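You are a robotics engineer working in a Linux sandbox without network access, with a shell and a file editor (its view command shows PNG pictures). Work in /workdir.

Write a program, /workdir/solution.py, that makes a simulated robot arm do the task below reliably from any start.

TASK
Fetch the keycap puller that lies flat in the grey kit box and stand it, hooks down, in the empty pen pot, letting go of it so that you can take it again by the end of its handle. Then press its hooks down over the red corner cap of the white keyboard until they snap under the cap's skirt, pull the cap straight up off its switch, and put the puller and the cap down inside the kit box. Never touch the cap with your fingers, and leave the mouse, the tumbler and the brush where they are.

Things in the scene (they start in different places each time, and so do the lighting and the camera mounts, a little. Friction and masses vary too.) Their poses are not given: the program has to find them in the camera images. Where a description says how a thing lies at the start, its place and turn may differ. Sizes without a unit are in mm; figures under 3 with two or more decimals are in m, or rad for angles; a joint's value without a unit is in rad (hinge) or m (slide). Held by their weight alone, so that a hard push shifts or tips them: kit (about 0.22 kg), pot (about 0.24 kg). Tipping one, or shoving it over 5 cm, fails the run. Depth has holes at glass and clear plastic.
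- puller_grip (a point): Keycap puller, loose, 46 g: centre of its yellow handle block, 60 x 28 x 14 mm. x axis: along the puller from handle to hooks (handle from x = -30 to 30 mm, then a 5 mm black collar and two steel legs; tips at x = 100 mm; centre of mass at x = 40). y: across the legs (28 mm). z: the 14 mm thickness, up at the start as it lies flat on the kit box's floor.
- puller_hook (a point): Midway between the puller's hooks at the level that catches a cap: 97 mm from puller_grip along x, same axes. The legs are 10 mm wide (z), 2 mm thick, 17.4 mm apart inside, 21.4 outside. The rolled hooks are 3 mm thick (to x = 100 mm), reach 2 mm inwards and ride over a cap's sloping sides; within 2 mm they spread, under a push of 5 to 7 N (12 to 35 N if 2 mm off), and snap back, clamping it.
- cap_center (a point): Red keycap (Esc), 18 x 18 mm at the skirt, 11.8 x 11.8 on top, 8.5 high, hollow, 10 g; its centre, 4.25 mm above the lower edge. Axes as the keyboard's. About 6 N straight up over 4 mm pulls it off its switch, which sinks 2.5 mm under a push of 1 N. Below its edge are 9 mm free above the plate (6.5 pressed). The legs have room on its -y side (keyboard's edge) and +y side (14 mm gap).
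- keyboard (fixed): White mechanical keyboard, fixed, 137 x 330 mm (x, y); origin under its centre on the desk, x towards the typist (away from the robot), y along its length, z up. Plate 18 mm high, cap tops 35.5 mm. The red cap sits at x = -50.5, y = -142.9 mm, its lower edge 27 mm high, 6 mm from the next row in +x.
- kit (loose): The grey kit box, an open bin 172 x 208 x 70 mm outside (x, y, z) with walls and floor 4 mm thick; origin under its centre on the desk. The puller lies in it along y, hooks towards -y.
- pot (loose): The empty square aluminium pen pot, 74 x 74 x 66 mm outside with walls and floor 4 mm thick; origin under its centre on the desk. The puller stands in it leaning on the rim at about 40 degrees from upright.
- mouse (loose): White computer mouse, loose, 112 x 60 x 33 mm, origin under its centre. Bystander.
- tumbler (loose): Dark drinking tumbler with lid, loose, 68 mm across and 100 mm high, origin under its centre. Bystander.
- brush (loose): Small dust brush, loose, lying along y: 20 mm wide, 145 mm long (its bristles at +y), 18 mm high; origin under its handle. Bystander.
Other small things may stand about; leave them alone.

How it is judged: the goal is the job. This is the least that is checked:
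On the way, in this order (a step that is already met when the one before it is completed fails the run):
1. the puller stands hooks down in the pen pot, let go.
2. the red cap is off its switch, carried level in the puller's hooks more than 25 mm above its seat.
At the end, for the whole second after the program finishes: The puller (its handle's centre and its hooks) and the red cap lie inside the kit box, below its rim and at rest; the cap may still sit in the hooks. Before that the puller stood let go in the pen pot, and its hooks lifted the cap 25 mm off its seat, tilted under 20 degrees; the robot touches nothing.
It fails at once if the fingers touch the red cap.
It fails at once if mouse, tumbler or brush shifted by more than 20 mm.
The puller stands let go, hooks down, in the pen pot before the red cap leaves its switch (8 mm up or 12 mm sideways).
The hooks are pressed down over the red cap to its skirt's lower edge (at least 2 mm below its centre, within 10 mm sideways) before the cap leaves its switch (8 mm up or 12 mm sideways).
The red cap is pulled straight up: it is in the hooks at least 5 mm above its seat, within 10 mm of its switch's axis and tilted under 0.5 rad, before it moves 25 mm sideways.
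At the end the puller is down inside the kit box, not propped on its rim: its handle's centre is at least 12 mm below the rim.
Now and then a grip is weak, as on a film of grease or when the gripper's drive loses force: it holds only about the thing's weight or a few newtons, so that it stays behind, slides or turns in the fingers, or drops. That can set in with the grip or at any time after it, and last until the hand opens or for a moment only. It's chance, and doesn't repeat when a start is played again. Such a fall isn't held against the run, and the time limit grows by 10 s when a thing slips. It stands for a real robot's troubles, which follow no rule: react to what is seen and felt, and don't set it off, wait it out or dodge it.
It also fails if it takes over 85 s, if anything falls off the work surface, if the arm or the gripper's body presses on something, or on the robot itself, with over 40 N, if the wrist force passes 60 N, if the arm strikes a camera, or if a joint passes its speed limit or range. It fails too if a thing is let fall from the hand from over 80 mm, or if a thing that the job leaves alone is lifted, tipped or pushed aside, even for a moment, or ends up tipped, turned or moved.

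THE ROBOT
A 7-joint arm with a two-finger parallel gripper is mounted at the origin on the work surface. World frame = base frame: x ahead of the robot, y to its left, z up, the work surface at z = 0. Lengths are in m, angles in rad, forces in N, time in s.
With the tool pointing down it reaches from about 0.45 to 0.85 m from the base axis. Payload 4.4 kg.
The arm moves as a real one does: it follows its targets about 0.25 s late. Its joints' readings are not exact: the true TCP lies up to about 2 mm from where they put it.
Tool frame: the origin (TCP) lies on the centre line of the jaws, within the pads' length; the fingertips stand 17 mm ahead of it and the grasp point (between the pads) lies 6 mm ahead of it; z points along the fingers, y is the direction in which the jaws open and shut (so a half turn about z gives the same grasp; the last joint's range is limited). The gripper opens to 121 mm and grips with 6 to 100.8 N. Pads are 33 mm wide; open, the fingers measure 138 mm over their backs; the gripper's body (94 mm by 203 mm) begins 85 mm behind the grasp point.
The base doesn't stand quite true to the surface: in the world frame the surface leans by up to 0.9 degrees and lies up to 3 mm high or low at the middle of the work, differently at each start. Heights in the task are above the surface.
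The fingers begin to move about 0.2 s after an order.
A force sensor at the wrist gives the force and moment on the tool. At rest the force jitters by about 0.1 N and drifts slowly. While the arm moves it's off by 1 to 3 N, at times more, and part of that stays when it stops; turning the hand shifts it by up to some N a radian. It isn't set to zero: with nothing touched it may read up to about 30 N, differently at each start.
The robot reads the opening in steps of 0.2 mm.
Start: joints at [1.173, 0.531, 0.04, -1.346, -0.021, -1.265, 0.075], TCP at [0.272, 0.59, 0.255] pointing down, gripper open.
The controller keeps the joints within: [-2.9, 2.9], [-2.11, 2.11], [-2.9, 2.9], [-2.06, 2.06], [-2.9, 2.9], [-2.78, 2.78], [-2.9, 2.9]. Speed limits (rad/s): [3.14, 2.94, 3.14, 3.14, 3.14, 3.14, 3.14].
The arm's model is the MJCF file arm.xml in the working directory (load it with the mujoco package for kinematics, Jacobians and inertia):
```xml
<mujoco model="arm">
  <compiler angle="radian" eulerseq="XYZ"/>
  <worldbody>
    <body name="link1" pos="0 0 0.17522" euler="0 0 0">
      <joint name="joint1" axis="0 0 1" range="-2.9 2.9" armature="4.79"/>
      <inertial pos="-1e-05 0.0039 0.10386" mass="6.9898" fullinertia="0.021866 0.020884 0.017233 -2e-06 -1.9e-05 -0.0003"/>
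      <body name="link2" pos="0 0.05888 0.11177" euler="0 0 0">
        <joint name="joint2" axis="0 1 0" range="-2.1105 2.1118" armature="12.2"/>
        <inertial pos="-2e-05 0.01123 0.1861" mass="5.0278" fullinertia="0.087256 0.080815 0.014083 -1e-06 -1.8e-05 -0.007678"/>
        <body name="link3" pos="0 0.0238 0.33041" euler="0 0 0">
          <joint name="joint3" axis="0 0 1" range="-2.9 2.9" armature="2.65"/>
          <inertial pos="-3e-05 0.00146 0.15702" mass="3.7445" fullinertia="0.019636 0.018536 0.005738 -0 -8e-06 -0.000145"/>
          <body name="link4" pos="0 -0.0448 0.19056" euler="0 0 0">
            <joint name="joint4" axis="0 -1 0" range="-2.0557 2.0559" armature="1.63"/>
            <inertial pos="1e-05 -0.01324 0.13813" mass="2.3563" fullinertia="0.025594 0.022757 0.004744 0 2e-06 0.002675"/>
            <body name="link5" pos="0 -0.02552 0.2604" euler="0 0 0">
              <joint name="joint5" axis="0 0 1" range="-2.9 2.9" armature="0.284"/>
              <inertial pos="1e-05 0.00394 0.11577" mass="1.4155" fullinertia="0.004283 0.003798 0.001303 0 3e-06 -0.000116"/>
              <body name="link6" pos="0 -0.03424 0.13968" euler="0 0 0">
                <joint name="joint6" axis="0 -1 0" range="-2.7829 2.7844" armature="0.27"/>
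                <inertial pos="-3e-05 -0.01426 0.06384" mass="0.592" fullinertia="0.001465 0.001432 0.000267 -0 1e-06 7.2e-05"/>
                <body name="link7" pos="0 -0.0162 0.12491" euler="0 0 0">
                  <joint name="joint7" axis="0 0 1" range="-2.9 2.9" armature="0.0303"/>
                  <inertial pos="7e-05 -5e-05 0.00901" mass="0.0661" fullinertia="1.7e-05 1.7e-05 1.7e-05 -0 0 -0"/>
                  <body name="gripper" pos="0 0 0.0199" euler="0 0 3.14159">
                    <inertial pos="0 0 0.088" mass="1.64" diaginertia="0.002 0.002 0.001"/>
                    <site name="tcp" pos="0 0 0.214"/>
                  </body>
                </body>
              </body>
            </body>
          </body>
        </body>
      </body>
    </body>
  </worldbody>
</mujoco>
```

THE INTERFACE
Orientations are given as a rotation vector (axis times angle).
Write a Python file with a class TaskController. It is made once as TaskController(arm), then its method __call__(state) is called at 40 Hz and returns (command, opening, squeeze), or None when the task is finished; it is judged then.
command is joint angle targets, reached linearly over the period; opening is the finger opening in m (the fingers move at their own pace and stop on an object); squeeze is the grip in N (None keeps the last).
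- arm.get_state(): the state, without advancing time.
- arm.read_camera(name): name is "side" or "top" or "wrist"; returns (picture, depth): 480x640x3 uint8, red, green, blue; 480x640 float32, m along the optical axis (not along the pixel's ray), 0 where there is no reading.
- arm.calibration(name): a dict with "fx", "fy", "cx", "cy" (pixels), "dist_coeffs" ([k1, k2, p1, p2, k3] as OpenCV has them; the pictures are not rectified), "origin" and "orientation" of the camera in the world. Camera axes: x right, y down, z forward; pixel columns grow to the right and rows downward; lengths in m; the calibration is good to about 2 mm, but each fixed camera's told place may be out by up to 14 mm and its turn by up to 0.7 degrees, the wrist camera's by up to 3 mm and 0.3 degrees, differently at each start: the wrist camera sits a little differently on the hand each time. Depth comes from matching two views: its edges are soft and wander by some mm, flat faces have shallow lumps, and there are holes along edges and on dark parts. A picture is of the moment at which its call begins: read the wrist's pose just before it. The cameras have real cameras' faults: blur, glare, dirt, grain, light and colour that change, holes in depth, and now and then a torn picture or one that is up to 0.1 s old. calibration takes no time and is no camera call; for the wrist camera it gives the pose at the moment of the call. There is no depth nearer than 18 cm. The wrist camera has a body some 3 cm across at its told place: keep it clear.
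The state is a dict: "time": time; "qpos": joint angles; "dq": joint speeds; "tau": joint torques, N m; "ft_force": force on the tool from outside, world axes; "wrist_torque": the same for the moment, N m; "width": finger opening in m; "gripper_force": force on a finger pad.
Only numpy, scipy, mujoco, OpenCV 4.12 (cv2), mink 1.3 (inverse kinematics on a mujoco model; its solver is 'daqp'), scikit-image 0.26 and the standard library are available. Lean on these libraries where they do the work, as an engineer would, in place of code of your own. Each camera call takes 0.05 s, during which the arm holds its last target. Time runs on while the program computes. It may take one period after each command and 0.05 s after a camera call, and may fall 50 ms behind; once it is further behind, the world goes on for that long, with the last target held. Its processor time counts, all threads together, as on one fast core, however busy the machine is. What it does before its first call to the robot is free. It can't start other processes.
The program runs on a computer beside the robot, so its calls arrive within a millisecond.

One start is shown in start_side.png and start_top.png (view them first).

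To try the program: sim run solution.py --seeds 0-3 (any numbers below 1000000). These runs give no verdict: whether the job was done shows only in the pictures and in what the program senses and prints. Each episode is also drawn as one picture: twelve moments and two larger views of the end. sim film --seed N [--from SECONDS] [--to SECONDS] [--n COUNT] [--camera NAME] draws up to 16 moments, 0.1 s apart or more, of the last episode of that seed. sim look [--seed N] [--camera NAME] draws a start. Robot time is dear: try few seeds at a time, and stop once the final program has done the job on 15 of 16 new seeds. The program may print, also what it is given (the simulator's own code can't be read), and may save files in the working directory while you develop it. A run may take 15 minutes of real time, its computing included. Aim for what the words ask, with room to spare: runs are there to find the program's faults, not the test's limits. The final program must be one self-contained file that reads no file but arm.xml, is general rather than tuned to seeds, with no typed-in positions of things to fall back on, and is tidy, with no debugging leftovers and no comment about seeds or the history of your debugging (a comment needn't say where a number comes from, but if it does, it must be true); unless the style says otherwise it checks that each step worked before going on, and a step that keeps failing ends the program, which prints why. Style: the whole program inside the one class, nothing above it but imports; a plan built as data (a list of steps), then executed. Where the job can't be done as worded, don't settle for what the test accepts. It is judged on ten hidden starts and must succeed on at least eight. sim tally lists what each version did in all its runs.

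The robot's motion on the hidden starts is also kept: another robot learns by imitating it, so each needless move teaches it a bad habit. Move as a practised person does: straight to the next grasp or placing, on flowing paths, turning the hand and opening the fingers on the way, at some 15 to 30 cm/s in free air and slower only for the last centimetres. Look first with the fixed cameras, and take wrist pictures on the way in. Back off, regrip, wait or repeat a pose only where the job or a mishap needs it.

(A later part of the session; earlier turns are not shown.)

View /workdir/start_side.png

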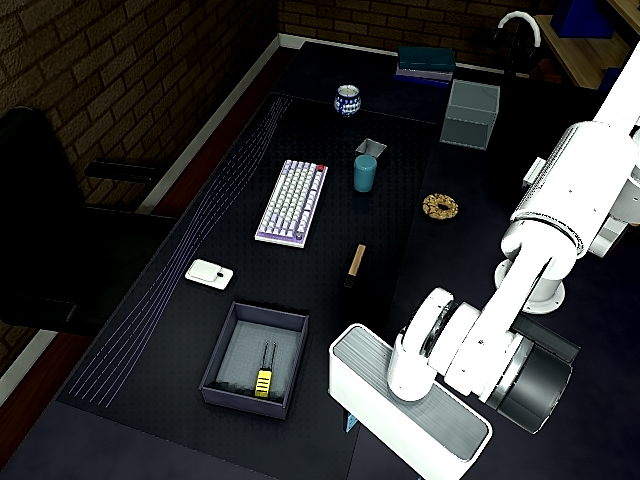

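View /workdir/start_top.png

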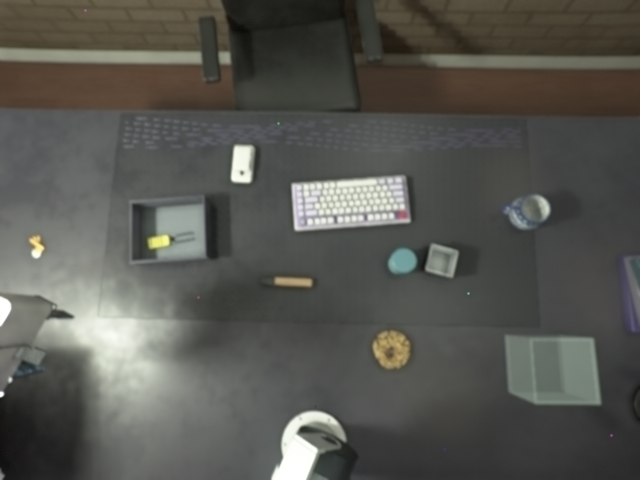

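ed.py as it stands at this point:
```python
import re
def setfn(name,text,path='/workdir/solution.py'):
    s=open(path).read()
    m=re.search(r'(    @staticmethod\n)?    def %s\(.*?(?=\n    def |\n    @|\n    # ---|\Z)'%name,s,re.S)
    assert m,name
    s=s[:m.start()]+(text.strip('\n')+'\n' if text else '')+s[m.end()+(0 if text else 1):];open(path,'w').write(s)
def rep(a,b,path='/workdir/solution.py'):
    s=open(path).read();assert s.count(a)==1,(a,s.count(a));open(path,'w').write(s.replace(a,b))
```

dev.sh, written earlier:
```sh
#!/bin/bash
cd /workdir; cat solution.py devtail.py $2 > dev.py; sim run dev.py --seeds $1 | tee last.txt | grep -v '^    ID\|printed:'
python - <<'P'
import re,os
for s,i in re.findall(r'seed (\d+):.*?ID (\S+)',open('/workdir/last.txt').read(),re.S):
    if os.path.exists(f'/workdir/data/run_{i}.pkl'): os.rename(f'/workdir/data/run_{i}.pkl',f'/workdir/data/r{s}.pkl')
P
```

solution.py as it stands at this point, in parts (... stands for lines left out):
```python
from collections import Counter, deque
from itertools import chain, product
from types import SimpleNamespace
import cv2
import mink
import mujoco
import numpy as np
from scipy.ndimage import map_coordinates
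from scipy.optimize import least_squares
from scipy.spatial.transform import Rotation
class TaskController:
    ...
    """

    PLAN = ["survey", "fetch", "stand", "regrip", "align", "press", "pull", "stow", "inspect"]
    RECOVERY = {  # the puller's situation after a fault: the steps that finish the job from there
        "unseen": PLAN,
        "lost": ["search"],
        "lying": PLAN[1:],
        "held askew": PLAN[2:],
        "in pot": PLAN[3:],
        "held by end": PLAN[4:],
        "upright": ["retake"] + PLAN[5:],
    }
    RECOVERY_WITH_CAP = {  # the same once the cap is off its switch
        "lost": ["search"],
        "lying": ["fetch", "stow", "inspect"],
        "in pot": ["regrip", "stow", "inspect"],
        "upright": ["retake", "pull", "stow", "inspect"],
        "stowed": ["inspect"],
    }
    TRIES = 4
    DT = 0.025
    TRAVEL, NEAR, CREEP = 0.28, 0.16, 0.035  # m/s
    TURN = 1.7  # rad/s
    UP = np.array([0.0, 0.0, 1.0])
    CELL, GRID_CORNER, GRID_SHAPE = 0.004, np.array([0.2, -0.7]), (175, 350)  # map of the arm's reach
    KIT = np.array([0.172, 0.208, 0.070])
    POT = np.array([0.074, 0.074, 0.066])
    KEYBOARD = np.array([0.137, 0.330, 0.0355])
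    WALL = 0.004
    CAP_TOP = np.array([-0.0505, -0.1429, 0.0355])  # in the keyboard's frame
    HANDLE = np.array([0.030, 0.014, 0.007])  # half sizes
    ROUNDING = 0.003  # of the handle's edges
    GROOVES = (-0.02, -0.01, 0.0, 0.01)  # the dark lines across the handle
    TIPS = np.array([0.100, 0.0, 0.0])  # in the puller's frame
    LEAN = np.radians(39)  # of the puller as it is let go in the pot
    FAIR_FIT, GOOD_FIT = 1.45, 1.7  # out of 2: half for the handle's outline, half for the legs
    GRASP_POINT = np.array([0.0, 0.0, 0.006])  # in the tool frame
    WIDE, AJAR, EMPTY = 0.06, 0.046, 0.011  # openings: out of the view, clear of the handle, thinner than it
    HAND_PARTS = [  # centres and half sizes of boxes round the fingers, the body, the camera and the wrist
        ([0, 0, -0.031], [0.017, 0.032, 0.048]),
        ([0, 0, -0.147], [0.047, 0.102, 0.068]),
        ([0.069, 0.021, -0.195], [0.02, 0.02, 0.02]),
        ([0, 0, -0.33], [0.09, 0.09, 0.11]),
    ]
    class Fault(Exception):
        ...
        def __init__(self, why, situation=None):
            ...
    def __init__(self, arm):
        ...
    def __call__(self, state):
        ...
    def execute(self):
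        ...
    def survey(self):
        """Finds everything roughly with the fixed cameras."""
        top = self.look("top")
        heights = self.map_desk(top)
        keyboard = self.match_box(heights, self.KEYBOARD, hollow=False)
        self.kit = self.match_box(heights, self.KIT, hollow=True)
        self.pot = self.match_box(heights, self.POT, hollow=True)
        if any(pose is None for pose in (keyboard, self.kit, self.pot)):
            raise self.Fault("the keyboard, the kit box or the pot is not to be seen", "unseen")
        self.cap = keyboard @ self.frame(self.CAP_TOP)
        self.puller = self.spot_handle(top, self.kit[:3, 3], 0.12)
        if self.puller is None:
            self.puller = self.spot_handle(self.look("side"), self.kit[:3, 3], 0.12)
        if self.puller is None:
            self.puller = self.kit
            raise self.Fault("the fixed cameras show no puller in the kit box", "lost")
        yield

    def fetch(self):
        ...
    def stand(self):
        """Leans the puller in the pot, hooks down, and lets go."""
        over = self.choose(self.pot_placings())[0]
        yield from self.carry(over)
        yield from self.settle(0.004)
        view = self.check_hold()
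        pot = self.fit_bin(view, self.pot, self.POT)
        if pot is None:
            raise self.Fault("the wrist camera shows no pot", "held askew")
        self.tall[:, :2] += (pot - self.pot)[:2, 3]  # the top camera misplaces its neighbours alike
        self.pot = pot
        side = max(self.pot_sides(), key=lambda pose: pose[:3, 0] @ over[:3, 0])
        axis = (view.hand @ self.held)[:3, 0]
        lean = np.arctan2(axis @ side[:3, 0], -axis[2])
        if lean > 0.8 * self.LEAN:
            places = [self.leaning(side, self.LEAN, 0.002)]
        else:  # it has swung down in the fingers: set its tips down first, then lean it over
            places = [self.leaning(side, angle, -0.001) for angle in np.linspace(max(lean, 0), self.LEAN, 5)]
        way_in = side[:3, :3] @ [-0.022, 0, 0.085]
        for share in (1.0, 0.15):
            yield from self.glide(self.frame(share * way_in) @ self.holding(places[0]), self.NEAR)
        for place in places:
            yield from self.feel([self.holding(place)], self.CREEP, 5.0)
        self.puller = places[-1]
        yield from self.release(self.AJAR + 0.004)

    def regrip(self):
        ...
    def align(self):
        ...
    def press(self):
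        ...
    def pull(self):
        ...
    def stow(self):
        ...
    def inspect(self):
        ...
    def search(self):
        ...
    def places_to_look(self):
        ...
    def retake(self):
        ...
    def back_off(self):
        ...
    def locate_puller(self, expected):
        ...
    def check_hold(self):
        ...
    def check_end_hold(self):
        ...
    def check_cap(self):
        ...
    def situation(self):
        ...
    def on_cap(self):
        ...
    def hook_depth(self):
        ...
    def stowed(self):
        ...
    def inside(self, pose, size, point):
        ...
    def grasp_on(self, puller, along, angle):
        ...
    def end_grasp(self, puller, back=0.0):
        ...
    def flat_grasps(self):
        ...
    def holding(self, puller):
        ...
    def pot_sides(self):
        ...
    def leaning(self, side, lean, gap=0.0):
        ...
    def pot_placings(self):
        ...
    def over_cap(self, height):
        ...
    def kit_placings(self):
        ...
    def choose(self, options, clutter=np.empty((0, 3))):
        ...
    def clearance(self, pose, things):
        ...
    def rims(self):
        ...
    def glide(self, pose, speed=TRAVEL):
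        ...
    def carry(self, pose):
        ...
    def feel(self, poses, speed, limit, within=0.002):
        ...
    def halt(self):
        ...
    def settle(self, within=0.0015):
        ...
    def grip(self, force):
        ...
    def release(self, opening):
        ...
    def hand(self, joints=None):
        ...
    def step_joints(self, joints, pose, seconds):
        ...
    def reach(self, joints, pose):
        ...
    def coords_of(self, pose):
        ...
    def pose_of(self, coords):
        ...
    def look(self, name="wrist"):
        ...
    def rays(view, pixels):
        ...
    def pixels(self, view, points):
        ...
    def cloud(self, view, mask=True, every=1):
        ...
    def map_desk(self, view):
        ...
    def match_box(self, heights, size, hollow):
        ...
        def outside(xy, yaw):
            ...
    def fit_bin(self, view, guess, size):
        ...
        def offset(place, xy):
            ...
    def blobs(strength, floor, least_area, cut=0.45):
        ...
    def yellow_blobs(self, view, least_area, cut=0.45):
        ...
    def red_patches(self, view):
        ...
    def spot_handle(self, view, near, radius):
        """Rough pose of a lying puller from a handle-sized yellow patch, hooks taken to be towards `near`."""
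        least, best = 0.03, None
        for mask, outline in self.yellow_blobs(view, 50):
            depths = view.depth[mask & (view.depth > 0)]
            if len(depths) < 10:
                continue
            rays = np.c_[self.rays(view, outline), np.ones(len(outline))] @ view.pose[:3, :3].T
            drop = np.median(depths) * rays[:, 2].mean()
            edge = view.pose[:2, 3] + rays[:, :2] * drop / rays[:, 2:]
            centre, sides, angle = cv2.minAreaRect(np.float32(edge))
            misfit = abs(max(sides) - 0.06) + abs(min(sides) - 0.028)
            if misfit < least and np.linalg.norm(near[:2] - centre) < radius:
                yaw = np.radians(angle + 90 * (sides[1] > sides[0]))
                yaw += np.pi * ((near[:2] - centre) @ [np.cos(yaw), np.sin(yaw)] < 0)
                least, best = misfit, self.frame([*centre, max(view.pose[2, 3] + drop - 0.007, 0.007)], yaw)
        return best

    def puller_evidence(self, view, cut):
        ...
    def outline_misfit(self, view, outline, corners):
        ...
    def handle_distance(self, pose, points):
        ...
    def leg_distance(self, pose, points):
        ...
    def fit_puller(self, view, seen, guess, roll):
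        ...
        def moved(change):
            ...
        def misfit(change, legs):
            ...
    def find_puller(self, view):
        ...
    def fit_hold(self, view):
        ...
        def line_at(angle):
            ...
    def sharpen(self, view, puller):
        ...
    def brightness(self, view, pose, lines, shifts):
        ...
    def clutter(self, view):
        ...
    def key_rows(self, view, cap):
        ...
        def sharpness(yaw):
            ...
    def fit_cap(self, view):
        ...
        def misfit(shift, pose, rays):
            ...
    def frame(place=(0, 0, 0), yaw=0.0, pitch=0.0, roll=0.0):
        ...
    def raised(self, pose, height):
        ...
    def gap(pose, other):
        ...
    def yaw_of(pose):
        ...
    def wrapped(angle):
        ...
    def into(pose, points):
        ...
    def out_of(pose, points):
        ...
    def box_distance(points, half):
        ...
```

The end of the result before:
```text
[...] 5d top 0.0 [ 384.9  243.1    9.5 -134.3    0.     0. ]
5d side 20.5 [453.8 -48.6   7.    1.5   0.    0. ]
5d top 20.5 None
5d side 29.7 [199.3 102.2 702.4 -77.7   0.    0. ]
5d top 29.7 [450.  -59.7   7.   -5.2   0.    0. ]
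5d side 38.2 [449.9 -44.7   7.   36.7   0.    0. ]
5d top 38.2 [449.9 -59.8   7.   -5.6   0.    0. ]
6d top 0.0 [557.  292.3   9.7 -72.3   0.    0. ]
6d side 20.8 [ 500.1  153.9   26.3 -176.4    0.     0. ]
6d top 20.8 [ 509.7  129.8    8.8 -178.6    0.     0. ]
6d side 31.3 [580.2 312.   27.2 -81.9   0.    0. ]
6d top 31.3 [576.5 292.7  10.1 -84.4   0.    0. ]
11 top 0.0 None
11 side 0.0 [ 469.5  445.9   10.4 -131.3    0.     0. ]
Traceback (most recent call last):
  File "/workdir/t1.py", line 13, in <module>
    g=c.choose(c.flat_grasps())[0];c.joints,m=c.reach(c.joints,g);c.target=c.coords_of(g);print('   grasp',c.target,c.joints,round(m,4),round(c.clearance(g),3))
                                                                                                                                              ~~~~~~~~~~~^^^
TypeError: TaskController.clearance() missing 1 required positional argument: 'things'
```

```bash
cd /workdir; export OPENBLAS_NUM_THREADS=1; python fits.py 5d | grep free | sed 's/\[[^]]*\] free//' | cut -c1-80 | sed -n 4,12p; python - <<'E'
from ed import *
rep('''            self.puller = self.spot_handle(self.look("side"), self.kit[:3, 3], 0.12)
''','''            side = self.look("side")
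            kit = self.fit_bin(side, self.kit, self.KIT)
            self.puller = self.spot_handle(side, (self.kit if kit is None else kit)[:3, 3], 0.12)
''')
rep('''            if misfit < least and np.linalg.norm(near[:2] - centre) < radius:
''','''            height = max(view.pose[2, 3] + drop - self.HANDLE[2], self.HANDLE[2])
            if misfit < least and np.linalg.norm(near[:2] - centre) < radius and height < 0.15:
''')
rep("max(view.pose[2, 3] + drop - 0.007, 0.007)]","height]")
E
cat > inj.py <<'E'
    def check_end_hold(s):
        s.mem['n']=s.mem.get('n',0)+1
        if s.mem['n'] in (2,4): print('INJECT askew'); raise s.Fault('injected','held askew')
        super().check_end_hold()
    def pot_placings(s):
        for c,p in super().pot_placings():
            if s.mem.get('n',0)>=4: k=s.coords_of(p[0]);k[4]=0.3;k[2]=0.225;p[0]=s.pose_of(k)
            yield c,p
    def survey(s):
        yield from super().survey()
        s.puller=s.puller@s.frame(yaw=np.pi)
E
./dev.sh 8 inj.py; python fits.py 8 | grep -E 'stand|regrip|fetch'; python verify.py 8
```

```bash
cd /workdir; sed -n 1,400p solution.py; awk 'length>120{print FILENAME": "FNR}' solution.py; wc -l solution.py
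```

```text
5d fetch 19.1  [580.6 -87.3 113.9 -39.4  88.2 -29.3] 0.15s
5d fetch 19.1  [453.7 -61.7   1.4 176.7  -0.2   0.7] 0.17s
5d fetch 19.1  [580.6 -87.3 113.9 -39.4  88.2 -29.3] 0.15s
5d search 20.5  [451.8 -62.2   1.3 177.2   0.2  -1.1] 0.16s
5d search 22.8  [455.4 -63.1   5.9  -2.5   2.2  -1.8] 0.04s
5d search 24.0  [580.6 -87.3 113.9 -39.4  88.2 -29.3] 0.02s
5d search 26.2  [457.7 -63.8   7.3  -1.9   1.5   3.8] 0.12s
5d search 29.0  [454.1 -62.5   5.   -3.7   1.8   0. ] 0.11s
5d search 29.7  [454.2 -62.    5.1  -4.9   0.7  -2.7] 0.05s
seed 8: ran (54.97 s, 1.57 s of it while the program computed)
  peaks (forces smoothed over 0.04 s; joint_speed as a share of its limit): {'wrist_N': 20.2, 'joint_speed': 0.69}
    2.1 s, 'fetch': the puller is not where it was expected; going on with 'search'.
    9.0 s, 'search': the puller is found lying; going on with 'fetch'.
    INJECT askew
    24.4 s, 'align': injected; going on with 'stand'.
    INJECT askew
    31.9 s, 'align': injected; going on with 'stand'.
    Done: the puller and the cap lie in the kit box.
    survey 0.0 | fetch 0.3 | search 2.1 | fetch 9.0 | stand 13.8 | regrip 19.6 | align 23.0 | stand 24.4 | regrip 27.7 | align 30.5 | stand 31.9 | regrip 38.8 | align 41.6 | press 44.1 | pull 45.8 | stow 47.0 | inspect 52.9
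seed 8 drawn, picture: /workdir/pics/film_25_8.png
1 run
8 fetch 2.1 [1.27, 0.98, 1.27, 0.16, -0.39, 0.16, 1.04, 0.45, 0.86, -0.42, -0.7, -0.44] free [549.3 425.   13.3  55.6   0.    0. ] 0.22s
8 fetch 2.1 [1.29, 0.98, 1.29, 1.27, 0.97, 1.06, 0.7, 0.49, 0.7, 0.09, -0.23, 0.06] free [549.3 425.   13.3  55.6   0.    0. ] 0.24s
8 fetch 2.1 [1.17, 0.97, 1.17, -0.36, -0.56, -0.36, 0.64, 0.59, 0.8, -0.2, -0.28, -0.3] free [549.3 425.   13.3  55.6   0.    0. ] 0.22s
8 fetch 11.5 [1.97] free [ 547.9  431.9   12.4 -124.5    1.9   -0.1] 0.04s
8 stand 17.5 [[-1.0, 0.1]] tips [77.9 -0.1 46.8] ang 70.4 (was [77.5  0.  47.7]) pot [ 544.7 -396.4    2.3    6.1    0.     0. ] 0.04s
8 regrip 21.0 [1.98] free [ 508.1 -399.5   82.2    5.7   48.8    0.6] pot [ 545.1 -394.4    2.1    4.7    0.     0. ] 0.06s
8 stand 25.7 [[-0.3, -0.1]] tips [ 39.8  -0.2 114.4] ang 20.1 (was [ 40.   -0.3 114.2]) pot [ 545.3 -395.8    2.2    5.7    0.     0. ] 0.04s
8 regrip 28.5 [1.99] free [ 508.  -398.8   82.3    5.3   48.9    0.8] pot [ 545.  -394.4    2.     5.2    0.     0. ] 0.06s
8 stand 33.2 [[-0.3, 0.0]] tips [ 39.6  -0.5 114.2] ang 20.0 (was [ 39.7  -0.5 114.3]) pot [ 545.3 -395.4    2.2    5.6    0.     0. ] 0.04s
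8 regrip 39.6 [2.0] free [ 507.8 -398.5   82.4    5.1   48.9    1.2] pot [ 545.  -394.7    2.     5.3    0.     0. ] 0.06s
8 pot [-0.3  0.8 -0.2] tilt [29. -7.] tips [ -0.4  -1.3 -11.2] F [0.5 0.9 2.3] kit [-1.4  0.3 -1. ] handle [  1.  -38.3  11.3]
```

```text
from collections import Counter, deque
from itertools import chain, product
from types import SimpleNamespace

import cv2
import mink
import mujoco
import numpy as np
from scipy.ndimage import map_coordinates
from scipy.optimize import least_squares
from scipy.spatial.transform import Rotation


class TaskController:
    """Pulls the red keycap with the puller, which is regripped by way of the pen pot.

    Poses are 4x4 matrices. The hand is steered in "coords": x, y, z, yaw, pitch, roll,
    where zero pitch and roll point it down and pitch turns it about the jaws' axis.
    Each step of the plan is a generator that yields once per control period.
    """

    PLAN = ["survey", "fetch", "stand", "regrip", "align", "press", "pull", "stow", "inspect"]
    RECOVERY = {  # the puller's situation after a fault: the steps that finish the job from there
        "unseen": PLAN,
        "lost": ["search"],
        "lying": PLAN[1:],
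        "held askew": PLAN[2:],
        "in pot": PLAN[3:],
        "held by end": PLAN[4:],
        "upright": ["retake"] + PLAN[5:],
    }
    RECOVERY_WITH_CAP = {  # the same once the cap is off its switch
        "lost": ["search"],
        "lying": ["fetch", "stow", "inspect"],
        "in pot": ["regrip", "stow", "inspect"],
        "upright": ["retake", "pull", "stow", "inspect"],
        "stowed": ["inspect"],
    }
    TRIES = 4

    DT = 0.025
    TRAVEL, NEAR, CREEP = 0.28, 0.16, 0.035  # m/s
    TURN = 1.7  # rad/s
    UP = np.array([0.0, 0.0, 1.0])
    CELL, GRID_CORNER, GRID_SHAPE = 0.004, np.array([0.2, -0.7]), (175, 350)  # map of the arm's reach

    KIT = np.array([0.172, 0.208, 0.070])
    POT = np.array([0.074, 0.074, 0.066])
    KEYBOARD = np.array([0.137, 0.330, 0.0355])
    WALL = 0.004
    CAP_TOP = np.array([-0.0505, -0.1429, 0.0355])  # in the keyboard's frame
    HANDLE = np.array([0.030, 0.014, 0.007])  # half sizes
    ROUNDING = 0.003  # of the handle's edges
    GROOVES = (-0.02, -0.01, 0.0, 0.01)  # the dark lines across the handle
    TIPS = np.array([0.100, 0.0, 0.0])  # in the puller's frame
    LEAN = np.radians(39)  # of the puller as it is let go in the pot
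    FAIR_FIT, GOOD_FIT = 1.45, 1.7  # out of 2: half for the handle's outline, half for the legs

    GRASP_POINT = np.array([0.0, 0.0, 0.006])  # in the tool frame
    WIDE, AJAR, EMPTY = 0.06, 0.046, 0.011  # openings: out of the view, clear of the handle, thinner than it
    HAND_PARTS = [  # centres and half sizes of boxes round the fingers, the body, the camera and the wrist
        ([0, 0, -0.031], [0.017, 0.032, 0.048]),
        ([0, 0, -0.147], [0.047, 0.102, 0.068]),
        ([0.069, 0.021, -0.195], [0.02, 0.02, 0.02]),
        ([0, 0, -0.33], [0.09, 0.09, 0.11]),
    ]

    class Fault(Exception):
        """A step did not work: why, and the situation to recover from (None if there is no way on)."""

        def __init__(self, why, situation=None):
            super().__init__(why)
            self.situation = situation

    def __init__(self, arm):
        cv2.setNumThreads(1)
        self.arm = arm
        self.model = mujoco.MjModel.from_xml_path("arm.xml")
        self.model.jnt_range[:] += [0.025, -0.025]
        self.config = mink.Configuration(self.model)
        self.tool_task = mink.FrameTask("tcp", "site", position_cost=1.0, orientation_cost=0.2)
        self.posture_task = mink.PostureTask(self.model, cost=0.004)
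        self.limits = [mink.ConfigurationLimit(self.model),
                       mink.VelocityLimit(self.model, {f"joint{i}": 2.3 for i in range(1, 8)})]
        self.window = np.hanning(15)[1:-1] / np.hanning(15).sum()
        self.recent = deque(maxlen=len(self.window))  # the latest targets, which the window smooths
        self.jaw_offset = 0.0  # tool y at which the wrist camera sees the middle of the jaws
        self.roll = 0.0  # a quarter turn if the puller shows a narrow face where its pose has +z
        self.held = None  # the puller's pose in the tool frame
        self.stood = self.cap_off = False
        self.program = self.execute()

    def __call__(self, state):
        self.state = state
        try:
            next(self.program)
        except StopIteration:
            return None
        self.recent.append(self.target)
        self.joints = self.step_joints(self.joints, self.pose_of(self.window @ self.recent), self.DT)
        return self.joints, self.opening, self.squeeze

    def execute(self):
        """Works through the plan; a fault replaces what is left of it with a recovery plan."""
        self.joints = np.array(self.state["qpos"])
        self.opening, self.squeeze = self.state["width"], None
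        self.halt()
        steps, faults = list(self.PLAN), Counter()
        while steps:
            step = steps.pop(0)
            try:
                for _ in getattr(self, step)():
                    yield
                    if self.held is not None and self.state["width"] < self.EMPTY:
                        self.puller, self.held = self.hand() @ self.held, None
                        self.halt()
                        raise self.Fault("the puller has left the fingers", "lost")
            except self.Fault as fault:
                faults[step, fault.situation] += 1
                if fault.situation is None or faults[step, fault.situation] >= self.TRIES:
                    print(f"Giving up at '{step}': {fault}.")
                    return
                steps = list((self.RECOVERY_WITH_CAP if self.cap_off else self.RECOVERY)[fault.situation])
                print(f"{self.state['time']:.1f} s, '{step}': {fault}; going on with '{steps[0]}'.")
        print("Done: the puller and the cap lie in the kit box.")

    # ---------------------------------------------------------------- steps

    def survey(self):
        """Finds everything roughly with the fixed cameras."""
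        top = self.look("top")
        heights = self.map_desk(top)
        keyboard = self.match_box(heights, self.KEYBOARD, hollow=False)
        self.kit = self.match_box(heights, self.KIT, hollow=True)
        self.pot = self.match_box(heights, self.POT, hollow=True)
        if any(pose is None for pose in (keyboard, self.kit, self.pot)):
            raise self.Fault("the keyboard, the kit box or the pot is not to be seen", "unseen")
        self.cap = keyboard @ self.frame(self.CAP_TOP)
        self.puller = self.spot_handle(top, self.kit[:3, 3], 0.12)
        if self.puller is None:
            side = self.look("side")
            kit = self.fit_bin(side, self.kit, self.KIT)
            self.puller = self.spot_handle(side, (self.kit if kit is None else kit)[:3, 3], 0.12)
        if self.puller is None:
            self.puller = self.kit
            raise self.Fault("the fixed cameras show no puller in the kit box", "lost")
        yield

    def fetch(self):
        """Takes the lying puller across its handle."""
        self.opening = self.WIDE
        grasp = self.choose(self.flat_grasps())[0]
        yield from self.glide(self.raised(grasp, 0.12) @ self.frame([-0.035, 0, 0]))
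        yield from self.settle(0.004)
        view = self.locate_puller("lying")
        if self.inside(self.kit, self.KIT, self.puller[:3, 3]):
            kit = self.fit_bin(view, self.kit, self.KIT)
            self.kit = self.kit if kit is None else kit
        clutter = self.clutter(view)
        rough, grasp = grasp, self.choose(self.flat_grasps(), clutter)[0]
        if self.clearance(grasp, clutter) < -0.005:
            raise self.Fault("there is no room for the hand where the puller lies")
        self.opening = self.AJAR
        if rough[:3, 0] @ grasp[:3, 0] < 0.9:
            yield from self.glide(self.raised(grasp, 0.11))
        yield from self.glide(self.raised(grasp, 0.07) @ self.frame([-0.008, 0, 0]), self.NEAR)
        yield from self.glide(self.raised(grasp, 0.014), self.NEAR)
        if (yield from self.feel([grasp], self.CREEP, 6.0)):
            yield from self.glide(self.raised(self.hand(), 0.002), self.CREEP)
        yield from self.grip(45)
        yield from self.glide(self.raised(grasp, 0.09))

    def stand(self):
        """Leans the puller in the pot, hooks down, and lets go."""
        over = self.choose(self.pot_placings())[0]
        yield from self.carry(over)
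        yield from self.settle(0.004)
        view = self.check_hold()
        pot = self.fit_bin(view, self.pot, self.POT)
        if pot is None:
            raise self.Fault("the wrist camera shows no pot", "held askew")
        self.tall[:, :2] += (pot - self.pot)[:2, 3]  # the top camera misplaces its neighbours alike
        self.pot = pot
        side = max(self.pot_sides(), key=lambda pose: pose[:3, 0] @ over[:3, 0])
        axis = (view.hand @ self.held)[:3, 0]
        lean = np.arctan2(axis @ side[:3, 0], -axis[2])
        if lean > 0.8 * self.LEAN:
            places = [self.leaning(side, self.LEAN, 0.002)]
        else:  # it has swung down in the fingers: set its tips down first, then lean it over
            places = [self.leaning(side, angle, -0.001) for angle in np.linspace(max(lean, 0), self.LEAN, 5)]
        way_in = side[:3, :3] @ [-0.022, 0, 0.085]
        for share in (1.0, 0.15):
            yield from self.glide(self.frame(share * way_in) @ self.holding(places[0]), self.NEAR)
        for place in places:
            yield from self.feel([self.holding(place)], self.CREEP, 5.0)
        self.puller = places[-1]
        yield from self.release(self.AJAR + 0.004)

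    def regrip(self):
        """Checks that the puller stands in the pot, and draws it out by the end of its handle."""
        yield from self.glide(self.end_grasp(self.puller, 0.045), self.NEAR)
        yield from self.settle(0.003)
        self.locate_puller("in pot")
        self.stood = True
        grasp = self.end_grasp(self.puller)
        yield from self.glide(self.end_grasp(self.puller, 0.025), self.NEAR)
        yield from self.feel([grasp], 2 * self.CREEP, 6.0)
        yield from self.grip(70)
        yield from self.glide(self.frame(0.06 * self.UP - 0.03 * self.puller[:3, 0]) @ grasp, self.NEAR)

    def align(self):
        """Brings the hooks just over the cap, judging both in the same pictures until two agree."""
        self.check_end_hold()
        yield from self.carry(self.over_cap(0.035))
        yield from self.settle(0.004)
        aims = []
        for _ in range(5):
            view = self.check_hold()
            self.check_end_hold()
            cap = self.fit_cap(view)
            if cap is None:
                continue
            self.cap = cap
            aim = self.over_cap(0.005)
            tips = self.out_of(self.held, self.TIPS)
            if any(np.linalg.norm(self.out_of(aim, tips)[:2] - self.out_of(old, tips)[:2]) < 0.002 for old in aims):
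                yield from self.glide(self.over_cap(0.004), self.CREEP)
                return
            aims.append(aim)
            yield from self.glide(aim, 0.1)
            yield from self.settle()
        raise self.Fault("the red cap is not seen steadily", "held by end")

    def press(self):
        """Pushes the hooks down the cap's sides until they snap under its skirt."""
        resting = self.state["ft_force"][2]
        blocked = yield from self.feel([self.over_cap(-0.014)], 0.014, 12.0, within=0.0006)
        if not blocked and self.state["ft_force"][2] - resting > 1.5:
            blocked = yield from self.feel([self.over_cap(-0.016)], 0.01, 8.0, within=0.0006)
        self.check_hold()
        if self.hook_depth() < 0.0105:
            if not blocked and self.on_cap():
                raise self.Fault("the puller slid up in the fingers", "upright")
            yield from self.back_off()

    def pull(self):
        """Draws the cap straight up off its switch."""
        start = self.pose_of(self.target)
        if not self.cap_off:
            yield from self.glide(self.raised(start, 0.013), 0.025)
            yield from self.settle(0.002)
            self.check_cap()
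        yield from self.glide(self.raised(start, 0.06), self.NEAR)

    def stow(self):
        """Sets the hooks on the kit's floor, lowers the handle in an eased grip, and lets go."""
        yield from self.carry(self.choose(self.kit_placings())[0])
        yield from self.settle(0.03)
        self.check_hold()
        over, first, *arc = self.choose(self.kit_placings())
        yield from self.glide(over, self.NEAR)
        yield from self.glide(self.raised(first, 0.012), self.NEAR)
        yield from self.glide(first, self.CREEP)
        self.squeeze = 6
        yield from self.feel(arc, 0.08, 10.0)
        self.puller = self.frame(self.hand()[:3, 3], self.target[3])
        yield from self.release(self.AJAR)
        yield from self.glide(self.raised(self.hand(), 0.07))
        yield from self.glide(self.raised(arc[-1], 0.12) @ self.frame([-0.025, 0, 0]))

    def inspect(self):
        """Checks that the puller and the cap lie in the kit box."""
        yield from self.settle(0.003)
        view = self.locate_puller("lying")
        if not self.stowed():
            raise self.Fault("the puller is not down in the kit box", "lying")
        views = chain([view], map(self.look, ("wrist", "side", "top")))
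        if not any(self.inside(self.kit, self.KIT, place) for seen in views for place, _, _ in self.red_patches(seen)):
            raise self.Fault("the cap is not to be seen in the kit box")

    def search(self):
        """Finds a puller that was dropped or left behind, and takes up the job from there."""
        self.opening, self.held = self.WIDE, None
        yield from self.glide(self.raised(self.pose_of(self.target), max(0.17 - self.target[2], 0.02)))
        yield from self.settle()
        places = self.places_to_look()
        while not (self.find_puller(self.look()) or self.find_puller(self.look())):
            place = next(places, None)
            if place is None:
                raise self.Fault("the puller is nowhere to be seen")
            height = self.tall[np.linalg.norm(self.tall[:, :2] - place, axis=1) < 0.18, 2].max(initial=0.13) + 0.06
            above = self.pose_of([*place, height, self.target[3], 0, 0])
            yield from self.glide(above @ self.frame([-0.04, 0, 0]))
            yield from self.settle(0.004)
        situation = "stowed" if self.cap_off and self.stowed() else self.situation()
        raise self.Fault(f"the puller is found {situation}", situation)

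    def places_to_look(self):
        """Where the fixed cameras see a handle, else likely places. They look anew once the arm has moved."""
        last, spotted = self.puller[:3, 3], []
        for likely in (self.puller, self.kit, self.pot, self.cap):
            for name in ("top", "side"):
                spot = self.spot_handle(self.look(name), last, 0.4)
                if spot is not None and all(np.linalg.norm(spot[:2, 3] - old) > 0.05 for old in spotted):
                    spotted.append(spot[:2, 3])
                    yield spot[:2, 3]
            yield likely[:2, 3]

    def retake(self):
        """Takes a fresh grip on the puller where it stands upright, as a rule on the cap."""
        if self.held is None:
            yield from self.glide(self.end_grasp(self.puller, 0.045), self.NEAR)
            yield from self.settle()
            self.locate_puller("upright")
        else:
            self.puller = self.hand() @ self.held
            yield from self.release(self.state["width"] + 0.012)
        if self.end_grasp(self.puller)[2, 3] < self.target[2] - 0.003:
            yield from self.feel([self.end_grasp(self.puller)], self.CREEP, 6.0)
        yield from self.grip(70)
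        self.check_hold()
        if not (self.cap_off or self.stood and self.on_cap()):
            yield from self.back_off()

    def back_off(self):
        """Lifts hooks that seem not to have caught. Goes on only if the cap has come along after all."""
        yield from self.glide(self.raised(self.hand(), 0.025), self.CREEP)
        if not self.stood:
            raise self.Fault("the puller has yet to stand in the pot", "held askew")
        yield from self.settle()
        if np.linalg.norm(self.target[:2] - self.cap[:2, 3]) > 0.06:
            raise self.Fault("the puller stood away from the cap", "held by end")
        self.check_cap()

    # ---------------------------------------------------------------- checks

    def locate_puller(self, expected):
        """Measures the free puller, which should be in the expected situation. Returns the view."""
        for _ in range(3):
            view = self.look()
            if self.find_puller(view):
                found = self.situation()
                if found != expected:
                    raise self.Fault(f"the puller is {found}, not {expected}", "lost")
                return view
        raise self.Fault("the puller is not where it was expected", "lost")

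    def check_hold(self):
        """Measures how the puller sits in the fingers, confirming any change by a second look. Returns the view."""
        earlier = [self.out_of(self.held, self.TIPS)]
        for _ in range(3):
            view = self.look()
            held = self.fit_hold(view)
            if held is None:
                continue
            self.held, tips = held, self.out_of(held, self.TIPS)
            if np.linalg.norm(earlier - tips, axis=1).min() < 0.004:
                self.jaw_offset = held[1, 3]
                break
            earlier.append(tips)
        return view

    def check_end_hold(self):
        """Confirms that the puller sits in the fingers well enough to be pressed down."""
        angle = np.degrees(np.arctan2(self.held[0, 0], self.held[2, 0]))
        along, _, across = self.into(self.held, self.GRASP_POINT)
        if not (3 < angle < 38 and -0.027 < along < 0.02 and abs(across) < 0.01):
            raise self.Fault("the puller has shifted in the fingers", "held askew")

    def check_cap(self):
        """Confirms that the cap has come up with the hooks."""
        for _ in range(3):
            view = self.check_hold()
            tips = self.out_of(view.hand @ self.held, self.TIPS)
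            for place, _, _ in self.red_patches(view):
                if place[2] > self.cap[2, 3] + 0.003 and np.linalg.norm(place - tips) < 0.022:
                    self.cap_off = True
                    return
                if np.linalg.norm(place - self.cap[:3, 3]) < 0.008:
                    if self.hook_depth() > 0.007:
                        raise self.Fault("the fingers slid up the handle", "upright")
                    raise self.Fault("the hooks did not catch the cap", "held by end")
        raise self.Fault("the cap is neither in the hooks nor on its switch")

    def situation(self):
        if self.puller[2, 0] < -0.4 and self.inside(self.pot, self.POT + 0.01, self.out_of(self.puller, self.TIPS)):
            return "in pot"
        return "upright" if self.puller[2, 0] < -0.85 else "lying"

    def on_cap(self):
        """Whether the held puller rests on the cap squarely enough to stay there by itself."""
        puller = self.hand() @ self.held
        x, y, z = self.into(self.cap, self.out_of(puller, self.TIPS))
        return puller[2, 0] < -0.997 and np.hypot(x, y) < 0.004 and z < -0.001

    def hook_depth(self):
        return self.cap[2, 3] - self.out_of(self.hand() @ self.held, self.TIPS)[2]

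    def stowed(self):
        ends = self.puller[:3, 3], self.out_of(self.puller, self.TIPS)
981 solution.py
```

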